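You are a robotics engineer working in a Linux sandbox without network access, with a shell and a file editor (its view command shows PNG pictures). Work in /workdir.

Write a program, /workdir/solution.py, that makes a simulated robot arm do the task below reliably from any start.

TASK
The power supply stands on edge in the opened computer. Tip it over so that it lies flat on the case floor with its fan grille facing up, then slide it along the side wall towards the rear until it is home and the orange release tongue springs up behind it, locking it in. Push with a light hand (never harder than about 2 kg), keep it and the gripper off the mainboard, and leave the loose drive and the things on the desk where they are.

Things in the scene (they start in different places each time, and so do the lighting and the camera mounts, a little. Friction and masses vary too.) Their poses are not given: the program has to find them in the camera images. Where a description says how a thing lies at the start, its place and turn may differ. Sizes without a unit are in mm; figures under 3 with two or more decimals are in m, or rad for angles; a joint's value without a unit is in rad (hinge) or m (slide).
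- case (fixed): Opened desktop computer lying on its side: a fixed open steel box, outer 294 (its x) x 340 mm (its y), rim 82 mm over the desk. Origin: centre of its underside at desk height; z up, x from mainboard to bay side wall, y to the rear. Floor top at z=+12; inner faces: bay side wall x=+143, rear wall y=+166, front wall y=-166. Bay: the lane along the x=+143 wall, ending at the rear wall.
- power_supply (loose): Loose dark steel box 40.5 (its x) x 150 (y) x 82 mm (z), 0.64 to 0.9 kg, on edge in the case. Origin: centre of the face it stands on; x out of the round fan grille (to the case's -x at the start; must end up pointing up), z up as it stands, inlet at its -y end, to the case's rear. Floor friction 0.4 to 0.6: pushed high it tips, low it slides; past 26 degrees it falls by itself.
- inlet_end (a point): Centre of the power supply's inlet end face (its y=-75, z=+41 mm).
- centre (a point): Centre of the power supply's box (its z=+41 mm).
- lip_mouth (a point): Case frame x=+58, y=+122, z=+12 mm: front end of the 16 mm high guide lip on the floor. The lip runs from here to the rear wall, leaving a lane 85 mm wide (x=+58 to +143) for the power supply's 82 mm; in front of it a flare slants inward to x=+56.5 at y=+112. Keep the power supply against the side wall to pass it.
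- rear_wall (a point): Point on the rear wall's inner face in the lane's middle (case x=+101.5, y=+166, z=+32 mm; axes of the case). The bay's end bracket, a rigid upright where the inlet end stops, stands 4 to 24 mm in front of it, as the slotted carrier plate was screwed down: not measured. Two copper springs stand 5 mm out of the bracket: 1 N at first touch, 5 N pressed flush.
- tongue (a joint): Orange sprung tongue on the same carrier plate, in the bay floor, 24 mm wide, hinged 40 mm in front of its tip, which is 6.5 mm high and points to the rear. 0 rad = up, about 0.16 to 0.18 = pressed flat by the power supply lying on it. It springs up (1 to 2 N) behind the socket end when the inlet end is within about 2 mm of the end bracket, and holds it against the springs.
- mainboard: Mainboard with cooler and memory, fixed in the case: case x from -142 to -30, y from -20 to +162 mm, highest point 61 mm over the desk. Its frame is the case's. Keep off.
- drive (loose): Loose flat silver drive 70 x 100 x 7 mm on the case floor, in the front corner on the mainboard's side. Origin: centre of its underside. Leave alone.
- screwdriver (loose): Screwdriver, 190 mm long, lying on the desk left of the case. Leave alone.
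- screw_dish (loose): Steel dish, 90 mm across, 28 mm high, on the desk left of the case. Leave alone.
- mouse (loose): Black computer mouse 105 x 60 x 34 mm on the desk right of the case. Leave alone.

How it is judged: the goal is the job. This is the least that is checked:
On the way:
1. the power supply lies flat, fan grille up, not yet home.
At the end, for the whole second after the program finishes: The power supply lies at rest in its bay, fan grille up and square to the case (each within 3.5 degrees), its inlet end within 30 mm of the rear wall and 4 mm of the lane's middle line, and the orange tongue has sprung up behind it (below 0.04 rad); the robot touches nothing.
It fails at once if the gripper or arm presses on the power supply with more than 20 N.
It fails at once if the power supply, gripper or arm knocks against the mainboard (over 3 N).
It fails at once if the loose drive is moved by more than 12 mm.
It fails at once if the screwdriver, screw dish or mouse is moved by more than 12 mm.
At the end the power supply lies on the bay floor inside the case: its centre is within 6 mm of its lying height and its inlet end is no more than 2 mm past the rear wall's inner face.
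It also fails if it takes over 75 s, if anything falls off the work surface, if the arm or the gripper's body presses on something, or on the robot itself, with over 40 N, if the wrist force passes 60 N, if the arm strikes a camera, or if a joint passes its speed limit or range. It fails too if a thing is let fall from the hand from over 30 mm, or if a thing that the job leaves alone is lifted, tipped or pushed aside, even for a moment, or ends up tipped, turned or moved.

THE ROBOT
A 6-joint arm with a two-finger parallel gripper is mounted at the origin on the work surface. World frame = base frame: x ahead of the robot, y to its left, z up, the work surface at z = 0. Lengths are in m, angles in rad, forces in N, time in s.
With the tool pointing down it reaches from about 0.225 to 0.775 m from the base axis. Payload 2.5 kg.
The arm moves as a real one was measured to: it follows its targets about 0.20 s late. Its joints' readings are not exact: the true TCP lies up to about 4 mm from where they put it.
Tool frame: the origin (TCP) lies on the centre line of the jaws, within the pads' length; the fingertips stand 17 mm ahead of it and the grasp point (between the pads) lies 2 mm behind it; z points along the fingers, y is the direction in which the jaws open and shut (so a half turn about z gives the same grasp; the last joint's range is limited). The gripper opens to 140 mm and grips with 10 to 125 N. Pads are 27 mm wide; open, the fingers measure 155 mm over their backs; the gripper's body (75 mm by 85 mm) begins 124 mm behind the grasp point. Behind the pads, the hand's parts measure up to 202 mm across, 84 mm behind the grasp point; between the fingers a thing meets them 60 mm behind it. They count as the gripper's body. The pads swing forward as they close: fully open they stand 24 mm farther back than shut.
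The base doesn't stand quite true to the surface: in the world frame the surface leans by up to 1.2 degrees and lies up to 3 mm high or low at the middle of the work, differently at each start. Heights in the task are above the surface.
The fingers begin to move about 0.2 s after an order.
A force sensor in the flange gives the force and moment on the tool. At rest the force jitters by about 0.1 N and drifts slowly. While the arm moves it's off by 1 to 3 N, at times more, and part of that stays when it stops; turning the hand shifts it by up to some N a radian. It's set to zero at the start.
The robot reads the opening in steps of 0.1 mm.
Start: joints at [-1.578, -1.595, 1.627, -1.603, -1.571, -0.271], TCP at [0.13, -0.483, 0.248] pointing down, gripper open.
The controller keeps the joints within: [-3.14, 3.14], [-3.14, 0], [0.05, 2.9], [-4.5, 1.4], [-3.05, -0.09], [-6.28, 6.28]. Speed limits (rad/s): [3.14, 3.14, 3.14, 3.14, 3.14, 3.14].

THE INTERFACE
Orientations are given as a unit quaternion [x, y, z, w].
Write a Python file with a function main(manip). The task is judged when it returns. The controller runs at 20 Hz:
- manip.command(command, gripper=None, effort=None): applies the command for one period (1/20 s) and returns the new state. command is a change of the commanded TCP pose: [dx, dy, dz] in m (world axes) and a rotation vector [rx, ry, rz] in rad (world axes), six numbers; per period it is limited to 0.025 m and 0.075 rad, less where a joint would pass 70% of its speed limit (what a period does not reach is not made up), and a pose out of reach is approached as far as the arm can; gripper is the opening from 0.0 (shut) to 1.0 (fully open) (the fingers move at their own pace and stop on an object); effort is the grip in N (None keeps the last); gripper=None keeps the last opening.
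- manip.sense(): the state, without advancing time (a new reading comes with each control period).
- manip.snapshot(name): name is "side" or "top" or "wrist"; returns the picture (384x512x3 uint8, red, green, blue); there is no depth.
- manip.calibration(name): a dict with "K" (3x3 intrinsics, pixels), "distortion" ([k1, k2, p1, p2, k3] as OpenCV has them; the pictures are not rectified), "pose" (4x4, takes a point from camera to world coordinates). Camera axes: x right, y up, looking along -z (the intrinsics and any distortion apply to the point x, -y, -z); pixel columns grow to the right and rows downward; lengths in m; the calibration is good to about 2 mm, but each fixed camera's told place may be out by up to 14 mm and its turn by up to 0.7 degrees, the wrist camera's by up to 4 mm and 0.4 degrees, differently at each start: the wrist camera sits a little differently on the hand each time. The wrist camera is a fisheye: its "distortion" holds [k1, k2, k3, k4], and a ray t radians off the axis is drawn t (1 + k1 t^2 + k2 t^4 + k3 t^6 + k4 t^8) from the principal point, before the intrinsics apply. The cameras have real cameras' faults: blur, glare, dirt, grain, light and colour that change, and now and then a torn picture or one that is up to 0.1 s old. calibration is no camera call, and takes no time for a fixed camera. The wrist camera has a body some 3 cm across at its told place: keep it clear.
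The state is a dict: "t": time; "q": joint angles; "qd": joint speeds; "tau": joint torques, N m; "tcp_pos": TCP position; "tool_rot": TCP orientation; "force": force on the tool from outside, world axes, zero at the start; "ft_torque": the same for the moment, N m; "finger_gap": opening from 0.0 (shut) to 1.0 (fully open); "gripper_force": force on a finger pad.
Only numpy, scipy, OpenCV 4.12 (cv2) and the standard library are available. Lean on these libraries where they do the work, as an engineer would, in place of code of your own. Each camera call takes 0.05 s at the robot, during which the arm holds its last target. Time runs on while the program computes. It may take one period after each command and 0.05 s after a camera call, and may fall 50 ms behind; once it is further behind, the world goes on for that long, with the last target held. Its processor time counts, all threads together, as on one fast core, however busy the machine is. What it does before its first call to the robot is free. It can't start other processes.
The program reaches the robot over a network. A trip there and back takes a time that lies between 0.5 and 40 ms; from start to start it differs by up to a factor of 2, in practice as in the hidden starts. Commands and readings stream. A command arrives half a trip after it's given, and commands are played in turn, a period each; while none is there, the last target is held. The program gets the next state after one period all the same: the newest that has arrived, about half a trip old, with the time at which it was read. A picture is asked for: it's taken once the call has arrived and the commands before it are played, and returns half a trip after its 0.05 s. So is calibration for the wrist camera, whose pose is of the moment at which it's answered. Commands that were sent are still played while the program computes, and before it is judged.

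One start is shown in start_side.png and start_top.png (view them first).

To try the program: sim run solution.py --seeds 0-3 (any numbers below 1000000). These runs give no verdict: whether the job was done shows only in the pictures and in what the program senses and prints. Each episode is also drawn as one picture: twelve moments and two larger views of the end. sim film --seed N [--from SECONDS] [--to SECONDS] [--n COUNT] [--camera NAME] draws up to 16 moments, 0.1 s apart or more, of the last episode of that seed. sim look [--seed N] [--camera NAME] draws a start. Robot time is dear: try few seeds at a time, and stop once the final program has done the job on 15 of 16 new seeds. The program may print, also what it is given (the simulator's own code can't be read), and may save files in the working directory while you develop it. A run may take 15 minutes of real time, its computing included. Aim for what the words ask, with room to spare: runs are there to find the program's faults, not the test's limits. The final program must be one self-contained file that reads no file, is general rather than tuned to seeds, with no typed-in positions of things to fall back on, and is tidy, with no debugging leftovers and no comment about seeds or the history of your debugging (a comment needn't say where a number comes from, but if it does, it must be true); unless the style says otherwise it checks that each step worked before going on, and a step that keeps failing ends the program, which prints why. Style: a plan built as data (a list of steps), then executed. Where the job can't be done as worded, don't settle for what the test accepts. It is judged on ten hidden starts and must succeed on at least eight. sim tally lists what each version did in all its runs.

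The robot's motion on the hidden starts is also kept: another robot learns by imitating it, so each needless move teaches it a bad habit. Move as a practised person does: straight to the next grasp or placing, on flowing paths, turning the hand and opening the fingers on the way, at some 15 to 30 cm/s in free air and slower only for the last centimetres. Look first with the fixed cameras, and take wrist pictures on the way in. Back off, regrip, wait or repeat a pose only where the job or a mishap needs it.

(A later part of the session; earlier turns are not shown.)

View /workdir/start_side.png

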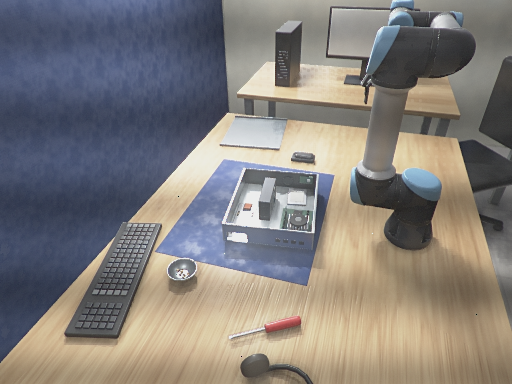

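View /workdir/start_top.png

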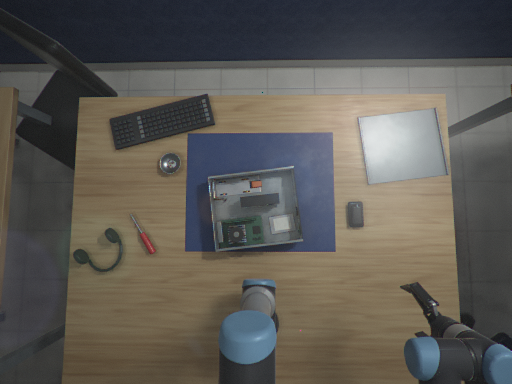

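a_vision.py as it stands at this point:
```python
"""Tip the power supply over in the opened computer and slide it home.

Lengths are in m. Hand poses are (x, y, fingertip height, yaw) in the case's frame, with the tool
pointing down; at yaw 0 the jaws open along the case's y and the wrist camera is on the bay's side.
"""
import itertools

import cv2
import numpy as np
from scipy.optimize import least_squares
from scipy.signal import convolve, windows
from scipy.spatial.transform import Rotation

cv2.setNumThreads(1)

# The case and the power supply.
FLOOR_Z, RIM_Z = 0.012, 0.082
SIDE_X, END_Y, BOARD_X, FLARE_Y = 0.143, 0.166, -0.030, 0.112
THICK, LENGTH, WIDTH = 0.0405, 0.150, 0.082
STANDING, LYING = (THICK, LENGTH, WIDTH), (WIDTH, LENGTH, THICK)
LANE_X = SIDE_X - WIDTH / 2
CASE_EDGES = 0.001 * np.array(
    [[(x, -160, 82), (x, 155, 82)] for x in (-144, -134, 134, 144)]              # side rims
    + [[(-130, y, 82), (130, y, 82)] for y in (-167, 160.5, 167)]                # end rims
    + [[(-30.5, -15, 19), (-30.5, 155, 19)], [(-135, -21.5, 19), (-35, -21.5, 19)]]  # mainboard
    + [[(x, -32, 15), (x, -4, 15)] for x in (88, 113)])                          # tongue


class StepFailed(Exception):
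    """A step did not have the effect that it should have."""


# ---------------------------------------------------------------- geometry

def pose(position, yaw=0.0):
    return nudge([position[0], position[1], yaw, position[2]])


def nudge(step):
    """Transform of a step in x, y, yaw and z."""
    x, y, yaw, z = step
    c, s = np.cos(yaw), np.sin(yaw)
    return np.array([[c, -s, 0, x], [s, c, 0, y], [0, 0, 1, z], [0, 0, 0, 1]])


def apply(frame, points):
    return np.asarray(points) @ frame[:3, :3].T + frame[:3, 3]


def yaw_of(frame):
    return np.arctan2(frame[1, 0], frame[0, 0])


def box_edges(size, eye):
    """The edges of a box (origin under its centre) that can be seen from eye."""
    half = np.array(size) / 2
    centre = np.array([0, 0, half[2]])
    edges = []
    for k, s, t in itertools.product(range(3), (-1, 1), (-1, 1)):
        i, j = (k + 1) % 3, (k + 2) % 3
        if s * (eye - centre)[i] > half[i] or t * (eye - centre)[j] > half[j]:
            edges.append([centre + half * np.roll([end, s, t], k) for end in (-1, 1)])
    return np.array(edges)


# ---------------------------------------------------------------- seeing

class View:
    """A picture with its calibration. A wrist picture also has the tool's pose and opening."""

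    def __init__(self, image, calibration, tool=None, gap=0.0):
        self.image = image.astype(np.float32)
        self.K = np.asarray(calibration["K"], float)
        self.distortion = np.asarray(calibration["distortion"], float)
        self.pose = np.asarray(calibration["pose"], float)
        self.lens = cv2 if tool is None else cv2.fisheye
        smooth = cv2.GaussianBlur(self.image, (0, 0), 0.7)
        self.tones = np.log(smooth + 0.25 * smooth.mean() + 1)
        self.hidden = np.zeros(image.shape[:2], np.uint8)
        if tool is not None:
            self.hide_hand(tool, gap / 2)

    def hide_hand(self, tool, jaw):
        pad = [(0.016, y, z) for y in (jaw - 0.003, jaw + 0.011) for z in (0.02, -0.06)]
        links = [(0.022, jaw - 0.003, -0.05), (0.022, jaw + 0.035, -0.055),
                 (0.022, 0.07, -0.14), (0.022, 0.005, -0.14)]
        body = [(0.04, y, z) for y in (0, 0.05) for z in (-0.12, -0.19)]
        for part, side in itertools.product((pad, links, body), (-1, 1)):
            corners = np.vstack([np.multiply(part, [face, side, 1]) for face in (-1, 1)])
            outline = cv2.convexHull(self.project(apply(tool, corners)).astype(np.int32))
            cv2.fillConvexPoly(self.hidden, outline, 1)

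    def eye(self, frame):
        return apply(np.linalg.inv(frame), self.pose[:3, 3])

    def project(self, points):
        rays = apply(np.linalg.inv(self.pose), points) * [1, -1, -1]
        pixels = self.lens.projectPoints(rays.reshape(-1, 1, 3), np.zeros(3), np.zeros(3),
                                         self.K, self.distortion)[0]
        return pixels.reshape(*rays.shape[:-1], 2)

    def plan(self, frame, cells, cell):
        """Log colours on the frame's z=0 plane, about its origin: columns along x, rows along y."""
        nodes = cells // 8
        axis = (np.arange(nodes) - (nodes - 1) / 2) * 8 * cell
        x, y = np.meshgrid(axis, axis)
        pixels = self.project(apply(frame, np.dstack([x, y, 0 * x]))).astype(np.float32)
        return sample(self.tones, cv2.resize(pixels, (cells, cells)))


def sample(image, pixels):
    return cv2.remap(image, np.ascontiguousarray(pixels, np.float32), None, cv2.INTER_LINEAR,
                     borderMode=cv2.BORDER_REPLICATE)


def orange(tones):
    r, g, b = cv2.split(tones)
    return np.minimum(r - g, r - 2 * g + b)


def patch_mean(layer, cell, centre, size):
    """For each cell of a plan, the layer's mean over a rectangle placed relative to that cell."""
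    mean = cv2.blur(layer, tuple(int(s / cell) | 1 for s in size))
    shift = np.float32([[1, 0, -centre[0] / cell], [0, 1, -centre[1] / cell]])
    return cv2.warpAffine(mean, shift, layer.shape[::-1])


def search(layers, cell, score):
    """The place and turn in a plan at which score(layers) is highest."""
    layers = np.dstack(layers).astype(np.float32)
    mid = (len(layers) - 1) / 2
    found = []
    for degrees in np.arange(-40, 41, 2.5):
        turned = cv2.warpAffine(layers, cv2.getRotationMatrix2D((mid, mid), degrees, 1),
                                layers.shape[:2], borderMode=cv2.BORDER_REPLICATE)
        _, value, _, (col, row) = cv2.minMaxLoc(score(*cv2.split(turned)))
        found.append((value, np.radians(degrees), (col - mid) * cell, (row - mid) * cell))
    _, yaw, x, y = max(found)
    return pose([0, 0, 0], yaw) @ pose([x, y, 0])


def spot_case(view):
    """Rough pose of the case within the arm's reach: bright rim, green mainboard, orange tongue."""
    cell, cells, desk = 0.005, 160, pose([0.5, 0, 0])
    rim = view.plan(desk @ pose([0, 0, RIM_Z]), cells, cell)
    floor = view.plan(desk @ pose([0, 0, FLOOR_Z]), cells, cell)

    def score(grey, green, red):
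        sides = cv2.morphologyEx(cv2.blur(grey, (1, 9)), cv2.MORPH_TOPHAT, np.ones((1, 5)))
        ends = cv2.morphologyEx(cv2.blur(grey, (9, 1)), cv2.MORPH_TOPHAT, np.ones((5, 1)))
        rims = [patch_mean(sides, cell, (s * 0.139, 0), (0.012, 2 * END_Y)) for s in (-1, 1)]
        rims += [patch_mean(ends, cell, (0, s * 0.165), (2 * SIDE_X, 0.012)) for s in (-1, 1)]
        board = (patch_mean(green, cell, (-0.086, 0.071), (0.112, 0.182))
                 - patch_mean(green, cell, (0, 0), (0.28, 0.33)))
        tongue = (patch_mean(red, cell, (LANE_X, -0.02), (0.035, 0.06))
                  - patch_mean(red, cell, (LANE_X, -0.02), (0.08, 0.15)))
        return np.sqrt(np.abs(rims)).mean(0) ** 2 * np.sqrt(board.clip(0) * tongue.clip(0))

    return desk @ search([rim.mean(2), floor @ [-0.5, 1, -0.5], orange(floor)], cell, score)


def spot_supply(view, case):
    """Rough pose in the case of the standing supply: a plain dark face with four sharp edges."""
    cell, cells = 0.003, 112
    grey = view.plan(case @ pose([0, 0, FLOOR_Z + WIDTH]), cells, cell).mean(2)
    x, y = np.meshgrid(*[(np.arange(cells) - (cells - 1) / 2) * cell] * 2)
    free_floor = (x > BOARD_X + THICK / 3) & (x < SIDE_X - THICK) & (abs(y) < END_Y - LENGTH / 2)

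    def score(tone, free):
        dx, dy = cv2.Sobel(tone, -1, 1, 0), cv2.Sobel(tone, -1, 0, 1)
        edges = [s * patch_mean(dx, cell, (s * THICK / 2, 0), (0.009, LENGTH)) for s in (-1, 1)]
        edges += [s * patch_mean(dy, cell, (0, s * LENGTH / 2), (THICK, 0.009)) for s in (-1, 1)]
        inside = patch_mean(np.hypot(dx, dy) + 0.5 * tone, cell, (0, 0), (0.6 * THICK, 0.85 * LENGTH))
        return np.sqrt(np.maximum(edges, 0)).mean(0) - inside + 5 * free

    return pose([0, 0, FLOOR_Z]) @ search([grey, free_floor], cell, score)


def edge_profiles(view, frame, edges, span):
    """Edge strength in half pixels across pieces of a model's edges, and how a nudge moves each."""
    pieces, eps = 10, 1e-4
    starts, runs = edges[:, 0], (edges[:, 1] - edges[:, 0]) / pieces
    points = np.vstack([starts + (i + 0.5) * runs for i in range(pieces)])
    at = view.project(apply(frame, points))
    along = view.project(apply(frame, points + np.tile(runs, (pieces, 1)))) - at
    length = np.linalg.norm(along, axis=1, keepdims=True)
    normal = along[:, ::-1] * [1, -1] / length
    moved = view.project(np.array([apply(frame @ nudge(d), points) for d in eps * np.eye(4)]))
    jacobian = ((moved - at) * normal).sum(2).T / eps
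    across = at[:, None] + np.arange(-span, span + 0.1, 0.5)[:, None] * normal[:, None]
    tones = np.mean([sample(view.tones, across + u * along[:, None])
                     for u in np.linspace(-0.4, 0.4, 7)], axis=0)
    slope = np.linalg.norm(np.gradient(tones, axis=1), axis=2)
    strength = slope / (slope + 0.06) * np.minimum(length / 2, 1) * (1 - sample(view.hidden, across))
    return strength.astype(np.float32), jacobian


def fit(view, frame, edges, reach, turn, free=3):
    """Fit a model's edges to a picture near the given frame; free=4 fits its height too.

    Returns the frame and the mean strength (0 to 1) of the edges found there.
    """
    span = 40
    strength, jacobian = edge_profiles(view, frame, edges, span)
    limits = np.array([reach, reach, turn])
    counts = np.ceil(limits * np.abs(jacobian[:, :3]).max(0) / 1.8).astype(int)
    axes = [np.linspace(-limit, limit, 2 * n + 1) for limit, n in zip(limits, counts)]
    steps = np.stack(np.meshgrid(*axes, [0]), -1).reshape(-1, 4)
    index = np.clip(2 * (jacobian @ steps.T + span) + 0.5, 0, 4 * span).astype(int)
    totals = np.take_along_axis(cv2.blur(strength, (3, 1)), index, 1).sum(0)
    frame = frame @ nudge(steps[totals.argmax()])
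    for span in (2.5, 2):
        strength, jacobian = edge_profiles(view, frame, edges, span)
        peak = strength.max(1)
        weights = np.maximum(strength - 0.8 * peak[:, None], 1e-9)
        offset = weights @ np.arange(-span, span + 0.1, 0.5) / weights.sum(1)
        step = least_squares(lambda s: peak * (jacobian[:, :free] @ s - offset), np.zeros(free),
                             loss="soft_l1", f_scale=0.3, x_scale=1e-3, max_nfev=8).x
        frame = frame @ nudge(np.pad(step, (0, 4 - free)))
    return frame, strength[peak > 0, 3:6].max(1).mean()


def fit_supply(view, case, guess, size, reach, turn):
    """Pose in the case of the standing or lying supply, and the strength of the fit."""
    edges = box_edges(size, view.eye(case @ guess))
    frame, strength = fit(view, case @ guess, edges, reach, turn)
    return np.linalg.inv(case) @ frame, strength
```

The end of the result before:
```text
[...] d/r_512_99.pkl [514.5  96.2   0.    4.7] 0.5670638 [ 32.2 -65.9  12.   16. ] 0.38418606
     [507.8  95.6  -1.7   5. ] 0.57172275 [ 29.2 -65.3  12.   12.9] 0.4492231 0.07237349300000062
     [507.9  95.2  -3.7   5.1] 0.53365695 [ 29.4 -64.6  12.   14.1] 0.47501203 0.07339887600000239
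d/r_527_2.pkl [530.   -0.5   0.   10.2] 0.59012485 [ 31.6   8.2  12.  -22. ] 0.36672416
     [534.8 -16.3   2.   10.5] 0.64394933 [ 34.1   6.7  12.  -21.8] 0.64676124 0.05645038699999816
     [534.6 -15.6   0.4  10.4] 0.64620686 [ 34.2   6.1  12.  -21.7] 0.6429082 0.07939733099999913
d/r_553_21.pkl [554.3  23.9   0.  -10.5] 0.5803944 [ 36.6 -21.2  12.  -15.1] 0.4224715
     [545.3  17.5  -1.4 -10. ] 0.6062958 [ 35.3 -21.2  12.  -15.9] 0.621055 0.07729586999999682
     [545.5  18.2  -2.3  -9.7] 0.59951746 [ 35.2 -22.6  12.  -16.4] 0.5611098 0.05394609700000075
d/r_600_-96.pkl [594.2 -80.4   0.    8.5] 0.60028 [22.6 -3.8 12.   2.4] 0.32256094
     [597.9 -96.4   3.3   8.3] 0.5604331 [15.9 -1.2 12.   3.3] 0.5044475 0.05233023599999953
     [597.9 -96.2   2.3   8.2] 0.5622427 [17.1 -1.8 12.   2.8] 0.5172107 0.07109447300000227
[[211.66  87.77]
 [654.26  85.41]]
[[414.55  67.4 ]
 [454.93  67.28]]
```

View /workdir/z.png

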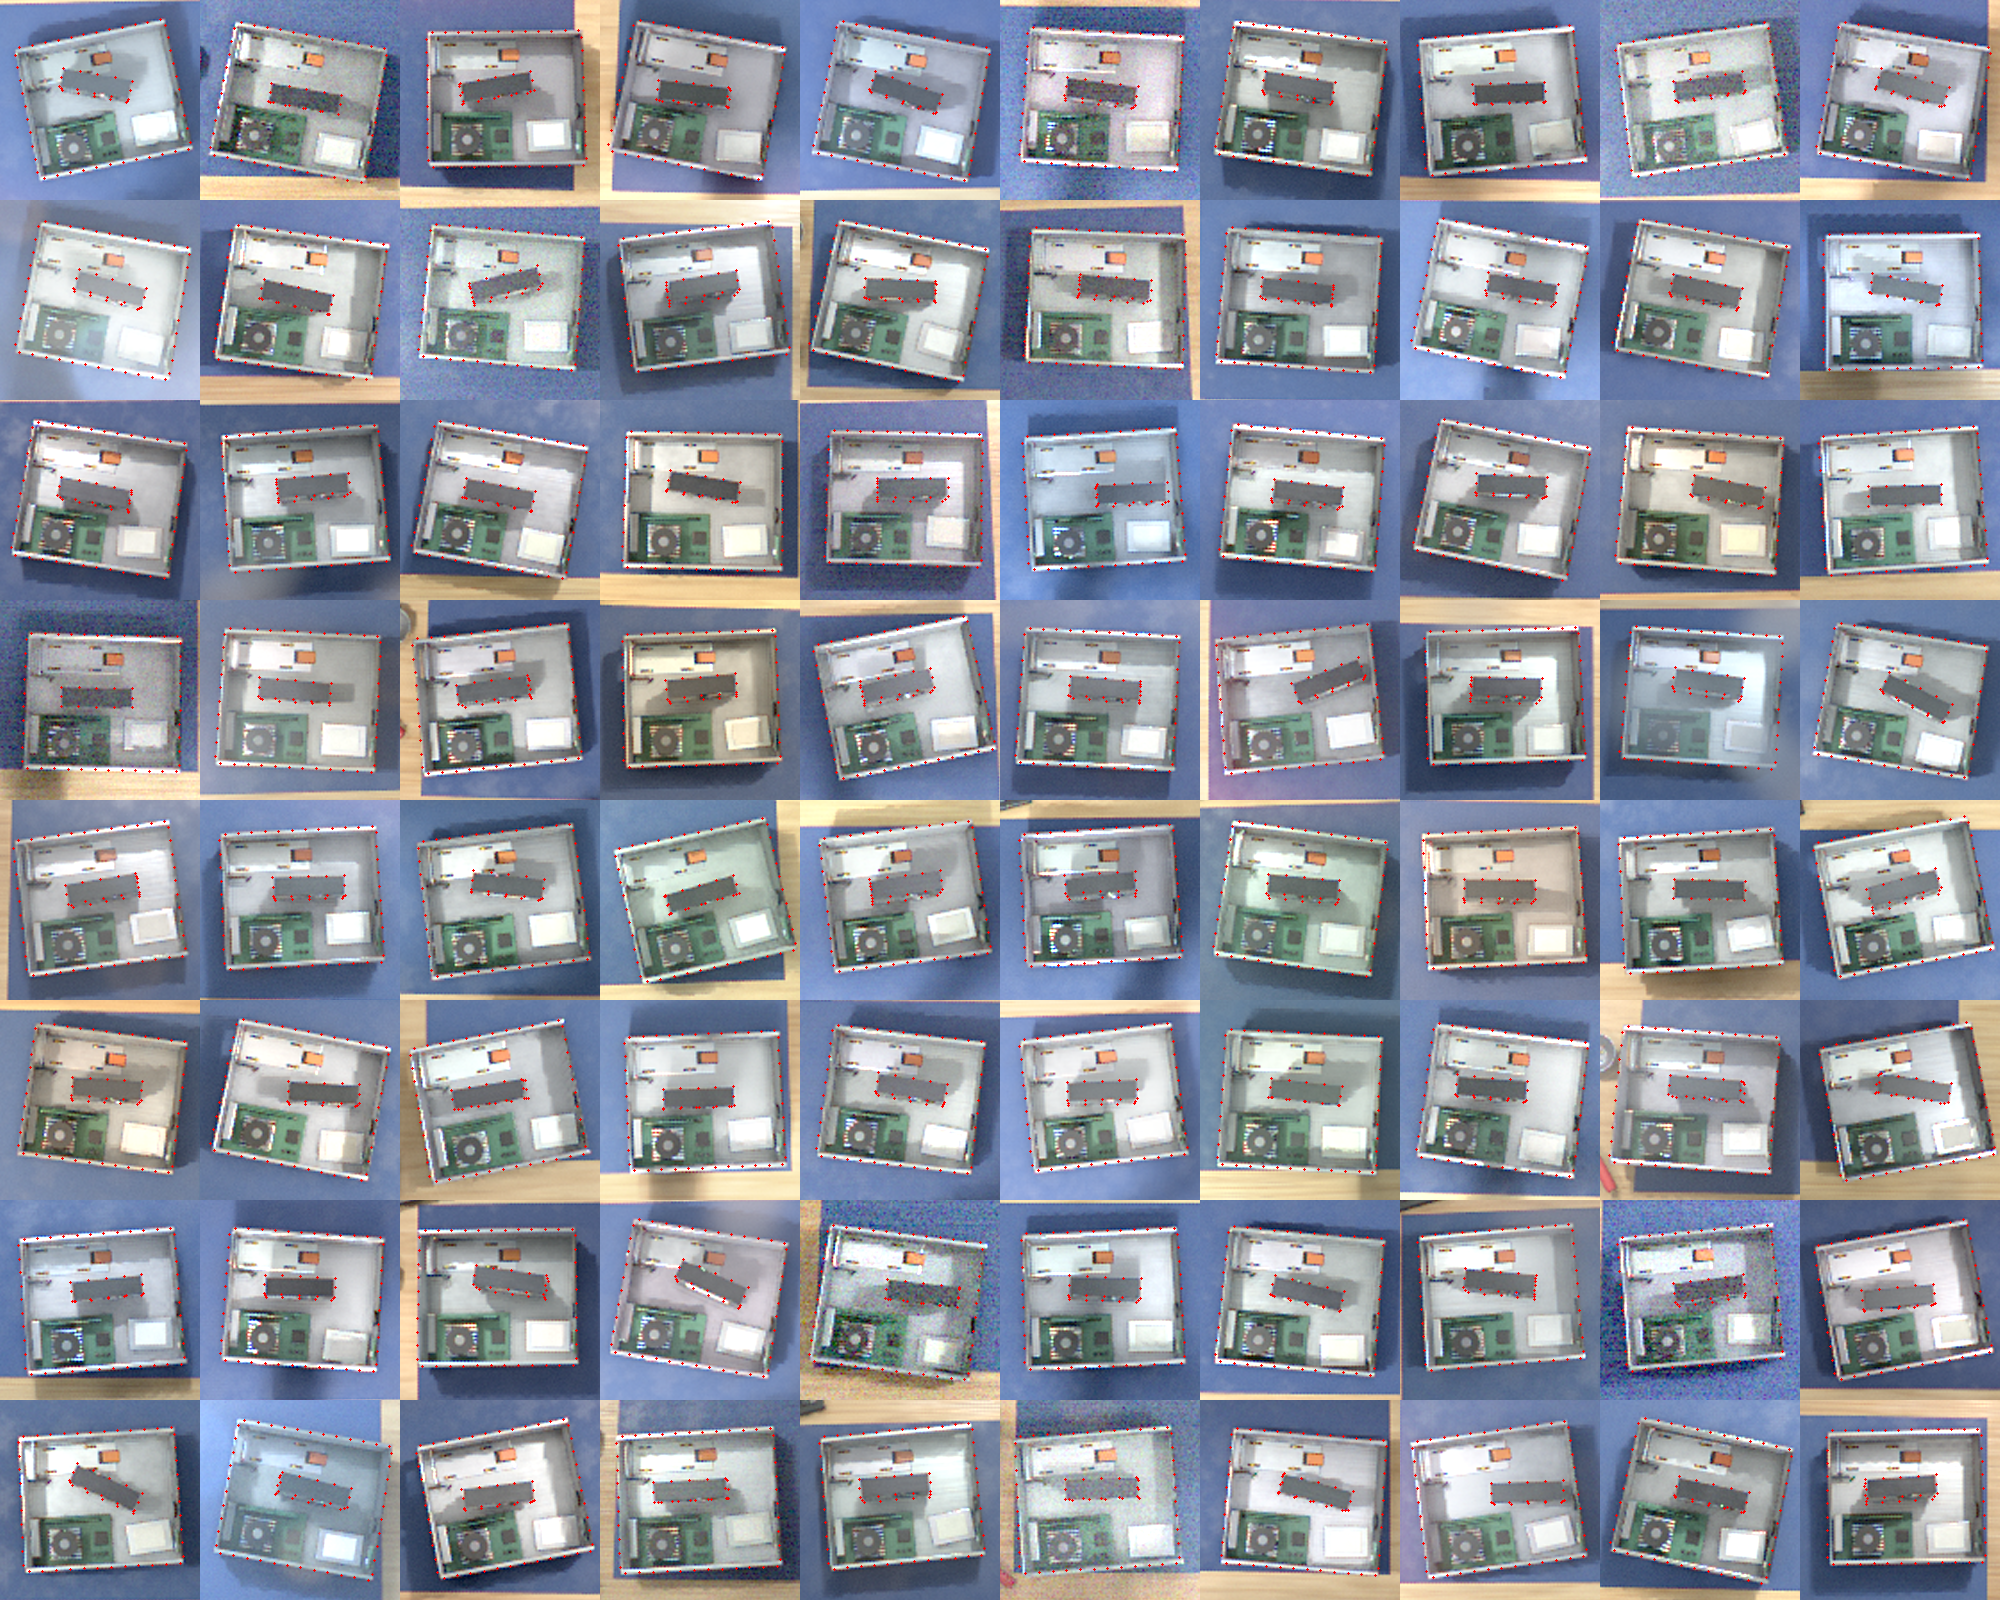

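```bash
cd /workdir; sed -i 's/for span in (2.5, 2):/for span in (3.5, 2.5, 2):/' a_vision.py
cat > b_arm.py <<'E'


# ---------------------------------------------------------------- moving

PERIOD = 0.05
STROKE, PAD_HALF, FINGER = 0.140, 0.0135, 0.0075
TURN_RADIUS = 0.2   # a turn of 1 rad takes as long as a move of this length


def tip_length(gap):
    """How far the fingertips stand ahead of the TCP; they swing on links of 100 mm."""
    return 0.017 - 0.1 + np.sqrt(0.1 ** 2 - (gap / 2 - 0.005) ** 2)


class Hand:
    """The downward-pointing hand, commanded and read in the case's frame."""

    def __init__(self, manip):
        self.manip = manip
        self.state = manip.sense()
        self.case = np.eye(4)
        self.gap = STROKE
        self.position = np.array(self.state["tcp_pos"])
        self.rotation = Rotation.from_quat(self.state["tool_rot"])
        self.forces = [np.array(self.state["force"])]
        self.zero = np.zeros(3)

    def tool(self):
        tool = pose(self.state["tcp_pos"])
        tool[:3, :3] = Rotation.from_quat(self.state["tool_rot"]).as_matrix()
        return tool

    def in_case(self, position, rotation):
        tip = apply(np.linalg.inv(self.case), position) - [0, 0, tip_length(self.gap)]
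        return np.append(tip, yaw_of(self.case[:3, :3].T @ rotation.as_matrix()))

    @property
    def target(self):
        return self.in_case(self.position, self.rotation)

    @property
    def actual(self):
        return self.in_case(self.state["tcp_pos"], Rotation.from_quat(self.state["tool_rot"]))

    def tare(self):
        self.zero = np.mean(self.forces[-8:], axis=0)

    def pressing(self, readings=2):
        """The force that the hand exerts, in the case's axes."""
        return (self.zero - np.mean(self.forces[-readings:], axis=0)) @ self.case[:3, :3]

    def send(self, goal):
        position = apply(self.case, goal[:3] + np.array([0, 0, tip_length(self.gap)]))
        rotation = Rotation.from_euler("xz", [np.pi, goal[3] + yaw_of(self.case)])
        shift, turn = position - self.position, (rotation * self.rotation.inv()).as_rotvec()
        shift /= max(1, np.linalg.norm(shift) / 0.0245)
        turn /= max(1, np.linalg.norm(turn) / 0.074)
        self.state = self.manip.command(np.append(shift, turn), self.gap / STROKE, EFFORT)
        self.position += shift
        self.rotation = Rotation.from_rotvec(turn) * self.rotation
        self.forces.append(np.array(self.state["force"]))

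    def hold(self, seconds):
        for _ in range(round(seconds / PERIOD)):
            self.send(self.target)

    def path(self, legs):
        """One goal per period along legs of (pose, speed), with corners and speed changes eased."""
        points = np.array([self.target] + [goal for goal, _ in legs])
        steps = np.diff(points, axis=0)
        lengths = np.maximum(np.linalg.norm(steps[:, :3], axis=1), TURN_RADIUS * abs(steps[:, 3]))
        speeds = np.array([speed for _, speed in legs])
        times = np.append(0, np.cumsum(lengths / speeds + 1e-6))
        ease = windows.hann(7 + round(25 * speeds.max()))[1:-1]
        clock = np.arange(2 - len(ease), times[-1] / PERIOD + len(ease)) * PERIOD
        line = np.column_stack([np.interp(clock, times, axis) for axis in points.T])
        return convolve(line, ease[:, None] / ease.sum(), "valid", "direct")

    def follow(self, path, until=lambda: False):
        """Follow a path. If until() comes true, stay where the hand is and return True."""
        for goal in path:
            self.send(goal)
            if until():
                self.send(self.actual)
                return True
        return False

    def look(self, camera="wrist"):
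        image, calibration = self.manip.snapshot(camera), self.manip.calibration(camera)
        if camera != "wrist":
            return View(image, calibration)
        self.state = self.manip.sense()
        return View(image, calibration, self.tool(), self.state["finger_gap"] * STROKE)
E
cat > rec.py <<'E'

import pickle as _pk
_main=main
class _M:
    def __init__(s,m): s.m=m;s.log=[];s.rec=[];s.p=np.array(m.sense()['tcp_pos']);s.notes=[]
    def sense(s): return s.m.sense()
    def command(s,c,gripper=None,effort=None):
        st=s.m.command(c,gripper,effort);s.p=s.p+c[:3];s.log.append((st,s.p,gripper));return st
    def snapshot(s,n):
        s.s0=s.m.sense();s.im=s.m.snapshot(n);s.s1=s.m.sense();s.rec.append([n,s.im,None,s.s0,s.s1,s.s1]);return s.im
    def calibration(s,n):
        c=s.m.calibration(n)
        if s.rec: s.rec[-1][2]=c;s.rec[-1][5]=s.m.sense()
        return c
def main(manip):
    m=_M(manip);_fit=fit;H=[];_init=Hand.__init__
    def init(s,x): _init(s,x);H.append(s)
    Hand.__init__=init
    def f(view,frame,edges,*a,**k):
        r=_fit(view,frame,edges,*a,**k)
        i=[j for j,x in enumerate(m.rec) if (x[1][200]==view.image[200]).all()][-1]
        m.notes.append((i,frame,edges,r,view.pose));return r
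    globals()['fit']=f
    try: _main(m)
    finally:
        name='d/%s_%d.pkl'%(TAG,abs(manip.calibration('top')['pose'][:3,3].sum()*1e7)%100000)
        _pk.dump((m.rec,m.log,H[0].case,m.notes),open(name,'wb'));print('FILE',name)
E
cat > e1.py <<'E'
EFFORT=10;TAG='e1'
def main(manip):
    h=Hand(manip);v=h.look('top');h.look('side');h.look()
    c,q=fit(v,spot_case(v),CASE_EDGES,.025,.06);s,q=fit_supply(v,c,spot_supply(v,c),STANDING,.012,.08);h.case=c
    at=lambda s,x,y,z,a=0:np.append(apply(s,[x,y,z]),yaw_of(s)+a)
    go=lambda *l,**k:h.follow(h.path(l),**k)
    h.gap=.06
    go((at(s,-.048,0,.125),.27));h.hold(.15);v=h.look()
    c,q=fit(v,c,CASE_EDGES,.035,.05,4);s,q=fit_supply(v,c,spot_supply(v,c),STANDING,.012,.08);h.case=c;print(D(c),D(s))
    if abs(yaw_of(s))>.2:
        go((at(s,0,0,.11,-np.pi/2),.25),(at(s,0,0,.03,-np.pi/2),.1));h.hold(.4);h.tare()
        for g in np.r_[np.arange(.06,.046,-.002),np.arange(.046,.030,-.0005)]:
            p=h.target;h.gap=g
            for _ in range(6):h.send(p)
            print(round(g*1e3,1),round(h.state['finger_gap']*140,1),round(h.state['gripper_force'],1),h.pressing())
            if h.state['gripper_force']>6.5:break
        go((at(s,0,0,.042,-np.pi/2),.03))
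        for _ in range(4): h.hold(.5);print(h.state['gripper_force'],h.pressing(),h.state['ft_torque'])
        h.look();go((at(s,0,0,.031,-np.pi/2),.01),until=lambda:h.pressing()[2]<1);h.hold(.3);h.gap=.06;h.hold(.5);return
    go((at(s,-.046,0,.068),.12));h.tare()
    arc=[(at(s,THICK/2-THICK*np.cos(a)+.068*np.sin(a)-PAD_HALF,0,THICK*np.sin(a)+.068*np.cos(a)),.05) for a in np.radians(np.arange(0,37,6))]
    print('tip',h.state['t']);go(*arc);h.hold(.4);v=h.look()
    l,q=fit_supply(v,c,s@pose([.06125,0,0]),LYING,.02,.12);print(D(s@pose([.06125,0,0])),D(l),q)
    go((at(l,-.066,0,.06),.12),(at(l,-.066,0,.018),.1));h.tare();y=l[1,3]
    print('side',h.state['t']);go(([.04,y,.03,0],.04),([.056,y,.03,0],.003),until=lambda:h.pressing()[0]>10);print(h.state['t'],h.actual*1e3);h.hold(.3)
    go(([.035,y,.03,0],.1));h.gap=0;h.look()
    go(([.035,y-.097,.03,0],.15),([.092,y-.097,.03,0],.12));h.tare();print('rear',h.state['t'])
    go(([.093,-.028,.03,0],.04),([.093,.012,.03,0],.003),until=lambda:h.pressing()[1]>14);print(h.state['t'],h.actual*1e3);h.hold(.3)
    go((h.target+[0,-.015,0,0],.1),(h.target+[-.06,-.04,.1,0],.15));h.hold(.2);h.look()
E
cat a_vision.py b_arm.py dbg.py e1.py rec.py > x.py; sim run x.py --seeds 11,64
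```

```text
seed 11: ran (29.53 s, 0.16 s of it while the program computed)
  peaks (forces smoothed over 0.04 s; joint_speed as a share of its limit): {'wrist_N': 16.89, 'joint_speed': 0.21}
  printed:
    [509.  -52.1  -1.  -10.6] [ 21.7 -12.9  12.   -4.7]
    tip 4.1833
    [ 82.8 -17.9  12.   -4.7] [ 87.9 -16.4  12.   -1.9] 0.47311035
    side 7.1917
    11.4917 [ 49.52 -16.34  29.88  -0.06]
    rear 13.9
    26.25 [92.86 -0.6  29.87 -1.43]
    FILE d/e1_96398.pkl
seed 64: ran (17.52 s, 0.17 s of it while the program computed)
  peaks (forces smoothed over 0.04 s; joint_speed as a share of its limit): {'wrist_N': 9.15, 'joint_speed': 0.39}
  printed:
    [547.7  17.1  -3.5  -9.7] [ 33.3 -20.9  12.  -17.1]
    60.0 60.0 0.0 [ 0.23 -0.01 -0.14]
    58.0 58.0 0.0 [ 0.24 -0.1  -0.02]
    56.0 56.0 0.0 [ 0.27 -0.06  0.11]
    54.0 54.1 0.0 [ 0.36 -0.02  0.12]
    52.0 52.0 0.0 [ 0.21 -0.16  0.44]
    50.0 50.1 0.0 [ 0.19 -0.07  0.4 ]
    48.0 48.0 0.0 [ 0.08 -0.18  0.51]
    46.0 46.0 0.0 [-0.09 -0.23  0.54]
    45.5 45.4 0.1 [ 0.11 -0.21  0.6 ]
    45.0 45.0 0.6 [ 1.03 -0.61  0.04]
    44.5 44.6 1.3 [ 2.46 -0.65 -0.98]
    44.0 44.1 2.0 [ 3.87 -0.84 -2.22]
    43.5 43.7 2.8 [ 5.44 -1.07 -3.63]
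    43.0 43.2 3.6 [ 7.17 -1.24 -4.82]
    42.5 42.6 3.3 [ 7.56 -1.3  -5.05]
    42.0 42.2 3.4 [ 7.35 -1.7  -4.71]
    41.5 41.7 3.5 [ 7.18 -1.84 -4.73]
    41.0 41.3 7.9 [ 6.81 -1.72 -4.98]
    2.3611797764897346 [-0.26 -0.41  4.47] [0.09 0.06 0.04]
    2.379966974258423 [-0.17 -0.46  4.38] [0.06 0.05 0.05]
    2.37852830439806 [-0.2  -0.4   4.38] [0.06 0.04 0.05]
    2.378542721271515 [-0.18 -0.49  4.4 ] [0.07 0.05 0.07]
    FILE d/e1_93783.pkl
seed 11 drawn, picture: /workdir/pics/film_9_11.png
seed 64 drawn, picture: /workdir/pics/film_9_64.png
2 run
```

```bash
cd /workdir; cat > tr.py <<'E'
import pickle,sys
exec(open('a_vision.py').read());exec(open('dbg.py').read())
rec,log,c,notes=pickle.load(open(sys.argv[1],'rb'));I=np.linalg.inv(c)
for a in sys.argv[2:]:
    t0,t1,k=map(float,a.split(','));print('--')
    for s,p,g in [l for l in log if t0<=l[0]['t']<=t1][::int(k)]:
        print('%.2f'%s['t'],(apply(I,p)*1e3).round(1),D(I@tcp(s)),(-s['force']@c[:3,:3]).round(1),'%.1f %.1f %.1f'%(g*140,s['finger_gap']*140,s['gripper_force']))
E
python3 tr.py d/e1_96398.pkl 4.1,6.3,2 7.2,10.6,6 10.6,12,1 14,24,10 24,26,3 26,26.7,1; python3 tr.py d/e1_93783.pkl 11,13.4,2
```

View /workdir/pics/film_9_11.png

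```text
--
4.13 [-24.1  -9.1  93.9] [-26.2  -8.7 106.5  -4.8] [-1.7 -0.5  0.9] 60.0 60.0 0.0
4.23 [-24.   -9.1  93.8] [-25.1  -8.9  99.7  -4.7] [-2.  -1.5  0.2] 60.0 60.0 0.0
4.33 [-22.2  -9.3  93.8] [-24.6  -9.1  96.2  -4.7] [-2.1 -0.6  0.2] 60.0 60.0 0.0
4.43 [-17.9  -9.6  93.8] [-23.8  -9.1  94.7  -4.7] [-2.1 -1.4 -0.2] 60.0 60.0 0.0
4.53 [-13.  -10.   94.2] [-21.8  -9.3  94.2  -4.7] [-1.6 -1.5 -0.5] 60.0 60.0 0.0
4.63 [ -8.4 -10.4  95.7] [-18.3  -9.6  94.1  -4.7] [-1.3 -1.3 -0.6] 60.0 60.0 0.0
4.73 [ -3.9 -10.8  97.9] [-14.  -10.   94.5  -4.7] [-1.5 -1.1  0.2] 60.0 60.0 0.0
4.83 [  0.7 -11.2  99.8] [ -9.6 -10.3  95.8  -4.7] [-1.4 -1.4  0.2] 60.0 60.0 0.0
4.93 [  5.4 -11.6 101.4] [ -5.3 -10.7  97.4  -4.7] [ 0.9 -1.2 -1.9] 60.0 60.0 1.4
5.03 [ 10.2 -11.9 102.7] [ -0.6 -11.1  99.2  -4.7] [ 0.4 -0.9 -2. ] 60.0 60.0 1.2
5.13 [ 15.1 -12.3 103.7] [  4.1 -11.5 100.9  -4.7] [ 0.8 -1.4 -2.2] 60.0 60.0 1.1
5.23 [ 20.  -12.8 104.4] [  8.9 -11.9 102.2  -4.7] [-0.3 -1.5 -1.3] 60.0 60.0 0.8
5.33 [ 25.  -13.2 104.8] [ 13.8 -12.3 103.3  -4.7] [-0.3 -1.  -0.7] 60.0 60.0 0.6
5.43 [ 29.9 -13.6 104.8] [ 18.7 -12.7 104.1  -4.7] [-0.9 -1.1 -1.2] 60.0 60.0 0.4
5.53 [ 34.  -13.9 104.7] [ 23.7 -13.1 104.5  -4.7] [-1.4 -1.6 -1. ] 60.0 60.0 0.2
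5.63 [ 35.5 -14.  104.6] [ 28.4 -13.5 104.7  -4.7] [-1.7 -1.4 -0. ] 60.0 60.0 0.0
5.73 [ 35.6 -14.  104.6] [ 32.1 -13.8 104.7  -4.7] [-1.7 -0.6 -0.1] 60.0 60.0 0.0
5.83 [ 35.6 -14.  104.6] [ 34.2 -13.9 104.7  -4.7] [-2.  -0.8 -0. ] 60.0 60.0 0.0
5.93 [ 35.6 -14.  104.6] [ 35.1 -14.  104.6  -4.7] [-2.1 -0.9 -0.4] 60.0 60.0 0.0
6.03 [ 35.6 -14.  104.6] [ 35.4 -14.  104.6  -4.7] [-1.8 -0.8 -0.2] 60.0 60.0 0.0
6.24 [ 35.5 -14.  104.5] [ 35.6 -14.  104.6  -4.7] [-1.8 -1.  -0.3] 60.0 60.0 0.0
--
7.24 [ 22.  -14.3  43.8] [ 21.9 -14.3  47.9  -1.9] [-2.3 -1.4 -0.2] 60.0 60.0 0.0
7.54 [ 30.8 -15.3  43.8] [ 23.8 -14.5  44.1  -1.7] [-1.6 -1.  -0.4] 60.0 60.0 0.0
7.84 [ 40.1 -16.4  43.8] [ 33.6 -15.8  43.8  -0.7] [ 0.6  0.  -1.5] 60.0 60.0 1.3
8.14 [ 41.1 -16.4  43.8] [ 39.6 -16.4  43.7  -0.1] [ 1.4 -1.  -2.1] 60.0 60.0 1.8
8.44 [ 42.  -16.4  43.8] [ 41.  -16.4  43.7  -0. ] [ 1.8 -0.7 -2.3] 60.0 60.0 1.8
8.74 [ 42.9 -16.4  43.8] [ 41.9 -16.4  43.8   0. ] [ 2.2 -1.2 -2.2] 60.0 60.0 1.8
9.04 [ 43.8 -16.4  43.8] [ 42.8 -16.4  43.8   0. ] [ 2.2 -0.8 -2.4] 60.0 60.0 1.8
9.34 [ 44.7 -16.4  43.8] [ 43.7 -16.4  43.8   0. ] [ 2.1 -1.3 -2.5] 60.0 60.0 1.8
9.64 [ 45.6 -16.4  43.8] [ 44.6 -16.4  43.8   0. ] [ 2.  -1.3 -2.7] 60.0 60.0 1.9
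9.94 [ 46.5 -16.4  43.8] [ 45.5 -16.4  43.8   0. ] [ 2.5 -1.3 -3.1] 60.0 60.0 1.9
10.24 [ 47.4 -16.4  43.8] [ 46.4 -16.4  43.8   0. ] [ 2.2 -1.3 -3.2] 60.0 60.0 1.9
10.54 [ 48.3 -16.4  43.8] [ 47.3 -16.4  43.8   0. ] [ 2.  -1.3 -2.7] 60.0 60.0 1.9
--
10.64 [ 48.6 -16.4  43.8] [ 47.6 -16.4  43.8   0. ] [ 2.2 -1.3 -2.9] 60.0 60.0 1.9
10.69 [ 48.8 -16.4  43.8] [ 47.8 -16.4  43.8   0. ] [ 2.2 -1.5 -2.9] 60.0 60.0 1.9
10.74 [ 48.9 -16.4  43.8] [ 47.9 -16.4  43.8   0. ] [ 1.9 -1.4 -2.6] 60.0 60.0 1.9
10.79 [ 49.1 -16.4  43.8] [ 48.1 -16.4  43.8   0. ] [ 2.  -1.2 -2.7] 60.0 60.0 1.9
10.84 [ 49.2 -16.4  43.8] [ 48.2 -16.4  43.8   0. ] [ 2.  -1.3 -2.7] 60.0 60.0 1.9
10.89 [ 49.4 -16.4  43.8] [ 48.4 -16.4  43.8   0. ] [ 2.2 -1.  -2.9] 60.0 60.0 1.9
10.94 [ 49.5 -16.4  43.8] [ 48.5 -16.4  43.8   0. ] [ 2.  -1.1 -2.8] 60.0 60.0 1.9
10.99 [ 49.7 -16.4  43.8] [ 48.7 -16.4  43.8   0. ] [ 1.8 -1.2 -2.9] 60.0 60.0 1.9
11.04 [ 49.8 -16.4  43.8] [ 48.8 -16.4  43.8   0. ] [ 1.9 -1.  -3.3] 60.0 60.0 1.9
11.09 [ 50.  -16.4  43.8] [ 49.  -16.4  43.8   0. ] [ 2.1 -0.9 -2.9] 60.0 60.0 1.9
11.14 [ 50.1 -16.4  43.8] [ 49.1 -16.4  43.8   0. ] [ 2.  -1.  -2.8] 60.0 60.0 1.9
11.19 [ 50.3 -16.4  43.8] [ 49.2 -16.4  43.8   0. ] [ 3.5 -1.5 -3.8] 60.0 60.0 2.6
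11.24 [ 50.4 -16.4  43.8] [ 49.3 -16.4  43.8   0. ] [ 4.9 -1.3 -5.1] 60.0 60.0 3.3
11.29 [ 50.6 -16.4  43.8] [ 49.3 -16.4  43.7   0. ] [ 5.9 -1.5 -5.9] 60.0 60.0 3.9
11.34 [ 50.7 -16.4  43.8] [ 49.4 -16.4  43.7  -0. ] [ 7.  -1.7 -6.5] 60.0 60.0 4.4
11.39 [ 50.9 -16.4  43.8] [ 49.4 -16.3  43.7  -0. ] [ 7.9 -2.  -7. ] 60.0 60.0 4.9
11.44 [ 51.  -16.4  43.8] [ 49.5 -16.3  43.7  -0. ] [ 9.7 -2.  -8.2] 60.0 60.0 5.7
11.49 [ 49.5 -16.3  43.7] [ 49.5 -16.3  43.7  -0. ] [11.  -1.9 -9.6] 60.0 60.0 6.4
11.54 [ 49.5 -16.3  43.7] [ 49.6 -16.3  43.7  -0. ] [ 12.2  -2.2 -10.6] 60.0 60.0 7.0
11.59 [ 49.5 -16.3  43.7] [ 49.5 -16.3  43.7  -0. ] [ 9.7 -1.7 -8.3] 60.0 60.0 5.8
11.64 [ 49.5 -16.3  43.7] [ 49.4 -16.4  43.7  -0. ] [ 6.5 -1.6 -6.3] 60.0 60.0 4.3
11.69 [ 49.5 -16.3  43.7] [ 49.4 -16.4  43.7  -0. ] [ 4.5 -1.5 -4.8] 60.0 60.0 3.3
11.74 [ 49.5 -16.3  43.7] [ 49.3 -16.4  43.7  -0. ] [ 3.1 -1.2 -3.6] 60.0 60.0 2.6
11.79 [ 49.5 -16.3  43.7] [ 49.3 -16.4  43.7  -0. ] [ 2.4 -1.  -3.4] 60.0 60.0 2.2
11.84 [ 49.3 -16.3  43.7] [ 49.3 -16.4  43.7  -0. ] [ 1.8 -1.  -3.2] 60.0 60.0 1.9
11.89 [ 48.5 -16.3  43.7] [ 49.3 -16.4  43.7  -0. ] [ 1.6 -1.  -2.9] 60.0 60.0 1.8
11.94 [ 46.6 -16.4  43.7] [ 49.3 -16.4  43.7  -0. ] [ 0.4 -1.2 -1.9] 60.0 60.0 1.3
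11.99 [ 43.8 -16.4  43.8] [ 49.2 -16.4  43.7  -0. ] [-1.9 -1.3 -0.4] 60.0 60.0 0.1
--
14.00 [  92.  -112.9   46.9] [  89.2 -113.4   46.9    0. ] [-2.2 -1.4 -0.2] 0.0 0.0 0.0
14.50 [ 92.2 -94.4  46.9] [  92.1 -103.3   46.9   -0. ] [-2.3 -0.5 -0.3] 0.0 0.0 0.0
15.00 [ 92.5 -74.4  46.9] [ 92.3 -84.   46.9  -0. ] [-1.8  2.5  0.7] 0.0 -0.0 1.6
15.50 [ 92.7 -54.4  46.9] [ 92.5 -64.   46.8  -0. ] [-1.2  2.4  1.1] 0.0 -0.0 1.6
16.00 [ 92.9 -34.4  46.9] [ 92.6 -44.   46.7  -0. ] [-1.4  2.6  1.3] 0.0 -0.0 1.8
16.50 [ 93.  -27.   46.9] [ 92.7 -28.9  46.7  -0. ] [-0.5  3.3  0.7] 0.0 -0.0 2.0
17.00 [ 93.  -25.5  46.9] [ 92.8 -26.8  46.7  -0. ] [-0.4  3.   0.9] 0.0 -0.0 2.0
17.50 [ 93.  -24.   46.9] [ 92.8 -25.3  46.7  -0. ] [-0.5  3.5  1.1] 0.0 -0.0 2.0
18.00 [ 93.  -22.5  46.9] [ 92.8 -23.8  46.7  -0. ] [-0.9  3.4  0.9] 0.0 -0.0 2.0
18.50 [ 93.  -21.   46.9] [ 92.8 -22.3  46.7  -0. ] [-0.9  3.3  0.8] 0.0 -0.0 2.0
19.00 [ 93.  -19.5  46.9] [ 92.8 -20.8  46.7  -0. ] [-0.5  3.1  0.7] 0.0 -0.0 2.0
19.50 [ 93.  -18.   46.9] [ 92.8 -19.2  46.7  -0. ] [-0.9  2.8  0.7] 0.0 -0.0 2.0
20.00 [ 93.  -16.5  46.9] [ 92.8 -17.7  46.7  -0. ] [-0.9  3.3  0.7] 0.0 -0.0 2.0
20.50 [ 93.  -15.   46.9] [ 92.8 -16.3  46.8  -0. ] [-0.7  3.2  0.8] 0.0 -0.0 2.0
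21.00 [ 93.  -13.5  46.9] [ 92.8 -14.7  46.8  -0. ] [-0.5  3.2  0.2] 0.0 -0.0 2.0
21.50 [ 93.  -12.   46.9] [ 92.8 -13.2  46.8  -0. ] [-0.9  3.   0.4] 0.0 -0.0 2.0
22.00 [ 93.  -10.5  46.9] [ 92.8 -11.7  46.8  -0. ] [-0.4  2.9  0.2] 0.0 -0.0 2.0
22.50 [93.  -9.  46.9] [ 92.8 -10.2  46.8  -0. ] [-1.3  3.   0.4] 0.0 -0.0 2.0
23.00 [93.  -7.5 46.9] [92.8 -8.7 46.8 -0. ] [-1.1  3.1  0.3] 0.0 -0.0 1.9
23.50 [93.  -6.  46.9] [92.9 -7.2 46.8 -0. ] [-1.1  2.3  0.8] 0.0 -0.0 1.6
24.00 [93.  -4.5 46.9] [92.9 -5.6 46.8 -0. ] [-1.1  2.3  0.9] 0.0 -0.0 1.6
--
24.00 [93.  -4.5 46.9] [92.9 -5.6 46.8 -0. ] [-1.1  2.3  0.9] 0.0 -0.0 1.6
24.15 [93.  -4.  46.9] [92.9 -5.2 46.8 -0. ] [-1.3  2.3  0.9] 0.0 -0.0 1.6
24.30 [93.  -3.6 46.9] [92.9 -4.8 46.8 -0. ] [-1.2  3.2  0.8] 0.0 -0.0 2.1
24.45 [93.  -3.1 46.9] [92.9 -4.5 46.8 -0. ] [-1.2  3.3  0.7] 0.0 -0.0 2.2
24.60 [93.  -2.7 46.9] [92.9 -4.1 46.8 -0. ] [-1.3  3.8  0.8] 0.0 -0.0 2.3
24.75 [93.  -2.2 46.9] [92.9 -3.6 46.8 -0. ] [-0.9  4.4  0.8] 0.0 -0.0 2.5
24.90 [93.  -1.8 46.9] [92.9 -3.2 46.8 -0. ] [-1.2  4.5  1.3] 0.0 -0.0 2.6
25.05 [93.  -1.3 46.9] [92.9 -2.8 46.8 -0. ] [-1.3  4.9  1.5] 0.0 -0.0 2.8
25.20 [93.  -0.9 46.9] [92.9 -2.4 46.8 -0. ] [-1.6  5.4  1.4] 0.0 -0.0 2.9
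25.35 [93.  -0.4 46.9] [92.9 -2.  46.8 -0. ] [-1.3  5.9  1.2] 0.0 -0.0 3.0
25.50 [93.   0.  46.9] [92.9 -1.6 46.8 -0. ] [-1.1  6.   1.2] 0.0 -0.0 3.2
25.65 [93.   0.5 46.9] [92.8 -1.2 46.7 -0. ] [-2.   6.5  2.7] 0.0 -0.0 3.5
25.80 [93.   0.9 46.9] [92.9 -1.  46.7 -0. ] [-2.2  8.4  2.6] 0.0 -0.0 4.5
25.95 [93.   1.4 46.9] [92.9 -0.9 46.7 -0.1] [-2.  10.4  2.3] 0.0 -0.0 5.5
--
26.00 [93.   1.5 46.9] [92.9 -0.8 46.7 -0.1] [-1.7 11.2  2.3] 0.0 -0.0 5.8
26.05 [93.   1.7 46.9] [92.9 -0.8 46.7 -0.1] [-1.7 12.   2.2] 0.0 -0.0 6.2
26.10 [93.   1.8 46.9] [92.9 -0.7 46.7 -0.1] [-1.5 12.5  2.2] 0.0 -0.0 6.5
26.15 [93.   2.  46.9] [92.9 -0.7 46.7 -0.1] [-1.5 13.2  2.1] 0.0 -0.0 6.9
26.20 [93.   2.1 46.9] [92.9 -0.6 46.7 -0.1] [-1.2 14.   2. ] 0.0 -0.0 7.2
26.25 [92.9 -0.6 46.7] [92.9 -0.6 46.7 -0.1] [-0.8 14.7  2. ] 0.0 -0.0 7.6
26.30 [92.9 -0.6 46.7] [92.9 -0.6 46.7 -0.1] [-1.1 15.   2. ] 0.0 -0.0 7.8
26.35 [92.9 -0.6 46.7] [92.9 -0.8 46.7 -0.1] [-1.5 12.6  2.3] 0.0 -0.0 6.6
26.40 [92.9 -0.6 46.7] [92.8 -1.  46.7 -0.1] [-1.9  9.9  2.5] 0.0 -0.0 5.2
26.45 [92.9 -0.6 46.7] [92.8 -1.1 46.6 -0.1] [-2.2  7.9  2.6] 0.0 -0.0 4.2
26.50 [92.9 -0.6 46.7] [92.8 -1.2 46.6 -0.1] [-2.7  6.3  2.8] 0.0 -0.0 3.5
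26.55 [92.9 -0.6 46.7] [92.8 -1.3 46.6 -0.1] [-2.5  5.6  3.3] 0.0 -0.0 3.1
26.60 [92.9 -0.7 46.7] [92.8 -1.3 46.5 -0.1] [-2.6  5.   3.2] 0.0 -0.0 2.9
26.65 [92.9 -1.2 46.7] [92.8 -1.4 46.5 -0.1] [-2.9  4.8  3.2] 0.0 -0.0 2.7
26.70 [92.9 -2.3 46.7] [92.8 -1.4 46.5 -0.1] [-2.7  4.6  3.3] 0.0 -0.0 2.6
--
11.00 [ 33.3 -20.9  57.7] [  32.7  -20.7   57.5 -107.1] [ 6.6 -1.5 -4.5] 42.5 43.2 3.5
11.10 [ 33.3 -20.9  57.7] [  32.7  -20.7   57.5 -107.1] [ 6.4 -1.3 -4.4] 42.5 43.2 3.5
11.20 [ 33.3 -20.9  57.7] [  32.7  -20.7   57.5 -107.1] [ 7.9 -1.5 -5.9] 42.5 42.9 4.3
11.30 [ 33.3 -20.9  57.7] [  32.7  -20.6   57.6 -107.1] [ 6.2 -1.5 -4.3] 42.0 42.6 3.3
11.40 [ 33.3 -20.9  57.7] [  32.7  -20.6   57.6 -107.1] [ 6.1 -1.5 -3.9] 42.0 42.6 3.3
11.50 [ 33.3 -20.9  57.7] [  32.7  -20.6   57.6 -107.1] [ 7.6 -2.  -5.5] 42.0 42.5 4.1
11.60 [ 33.3 -20.9  57.8] [  32.7  -20.6   57.6 -107.1] [ 6.2 -1.9 -3.9] 41.5 42.2 3.3
11.70 [ 33.3 -20.9  57.8] [  32.7  -20.6   57.6 -107.1] [ 6.2 -1.8 -3.9] 41.5 42.2 3.3
11.80 [ 33.3 -20.9  57.8] [  32.7  -20.6   57.6 -107.1] [ 7.4 -2.3 -5.4] 41.5 41.9 4.1
11.90 [ 33.3 -20.9  57.8] [  32.7  -20.6   57.6 -107.1] [ 6.1 -2.1 -3.9] 41.0 41.7 3.5
12.00 [ 33.3 -20.9  57.8] [  32.7  -20.6   57.6 -107.1] [ 5.8 -2.  -3.8] 41.0 41.7 3.5
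12.10 [ 33.3 -20.9  57.8] [  32.7  -20.6   57.6 -107.1] [ 6.8 -2.1 -5.3] 41.0 41.4 5.3
12.20 [ 33.3 -20.9  57.9] [  32.7  -20.6   57.7 -107.1] [ 5.8 -1.9 -4.6] 41.0 41.3 7.9
12.30 [ 33.3 -20.9  59. ] [  32.7  -20.6   57.7 -107.1] [ 5.7 -1.9 -4. ] 41.0 41.3 7.9
12.40 [ 33.3 -20.9  61.5] [  32.7  -20.6   57.8 -107.1] [ 2.7 -1.5  2.2] 41.0 41.3 6.6
12.50 [ 33.3 -20.9  64.5] [  32.8  -20.8   58.6 -107.1] [-0.2 -0.5  4.7] 41.0 41.1 2.9
12.60 [ 33.3 -20.9  67.5] [  32.9  -20.8   60.7 -107.1] [ 0.  -0.7  4.5] 41.0 41.1 2.9
12.70 [ 33.3 -20.9  69.4] [  32.9  -20.8   63.3 -107.1] [-0.5 -0.9  5.1] 41.0 41.1 2.8
12.80 [ 33.3 -20.9  69.8] [  33.   -20.8   65.9 -107.1] [-0.6 -0.3  5.1] 41.0 41.1 2.8
12.90 [ 33.3 -20.9  69.8] [  33.   -20.8   67.8 -107.1] [-0.7 -0.6  4.7] 41.0 41.1 2.7
13.00 [ 33.3 -20.9  69.8] [  33.   -20.8   68.8 -107.1] [-0.5 -0.5  4.7] 41.0 41.1 2.7
13.10 [ 33.3 -20.9  69.8] [  33.   -20.8   69.2 -107.1] [-0.7 -0.7  4.6] 41.0 41.1 2.6
13.20 [ 33.3 -20.9  69.8] [  33.1  -20.8   69.4 -107.1] [-0.7 -0.6  4.2] 41.0 41.1 2.5
13.30 [ 33.3 -20.9  69.8] [  33.   -20.8   69.4 -107.1] [-0.7 -0.5  4.5] 41.0 41.1 2.4
13.40 [ 33.3 -20.9  69.8] [  33.   -20.8   69.4 -107.1] [-0.8 -0.7  4.6] 41.0 41.1 2.4
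```

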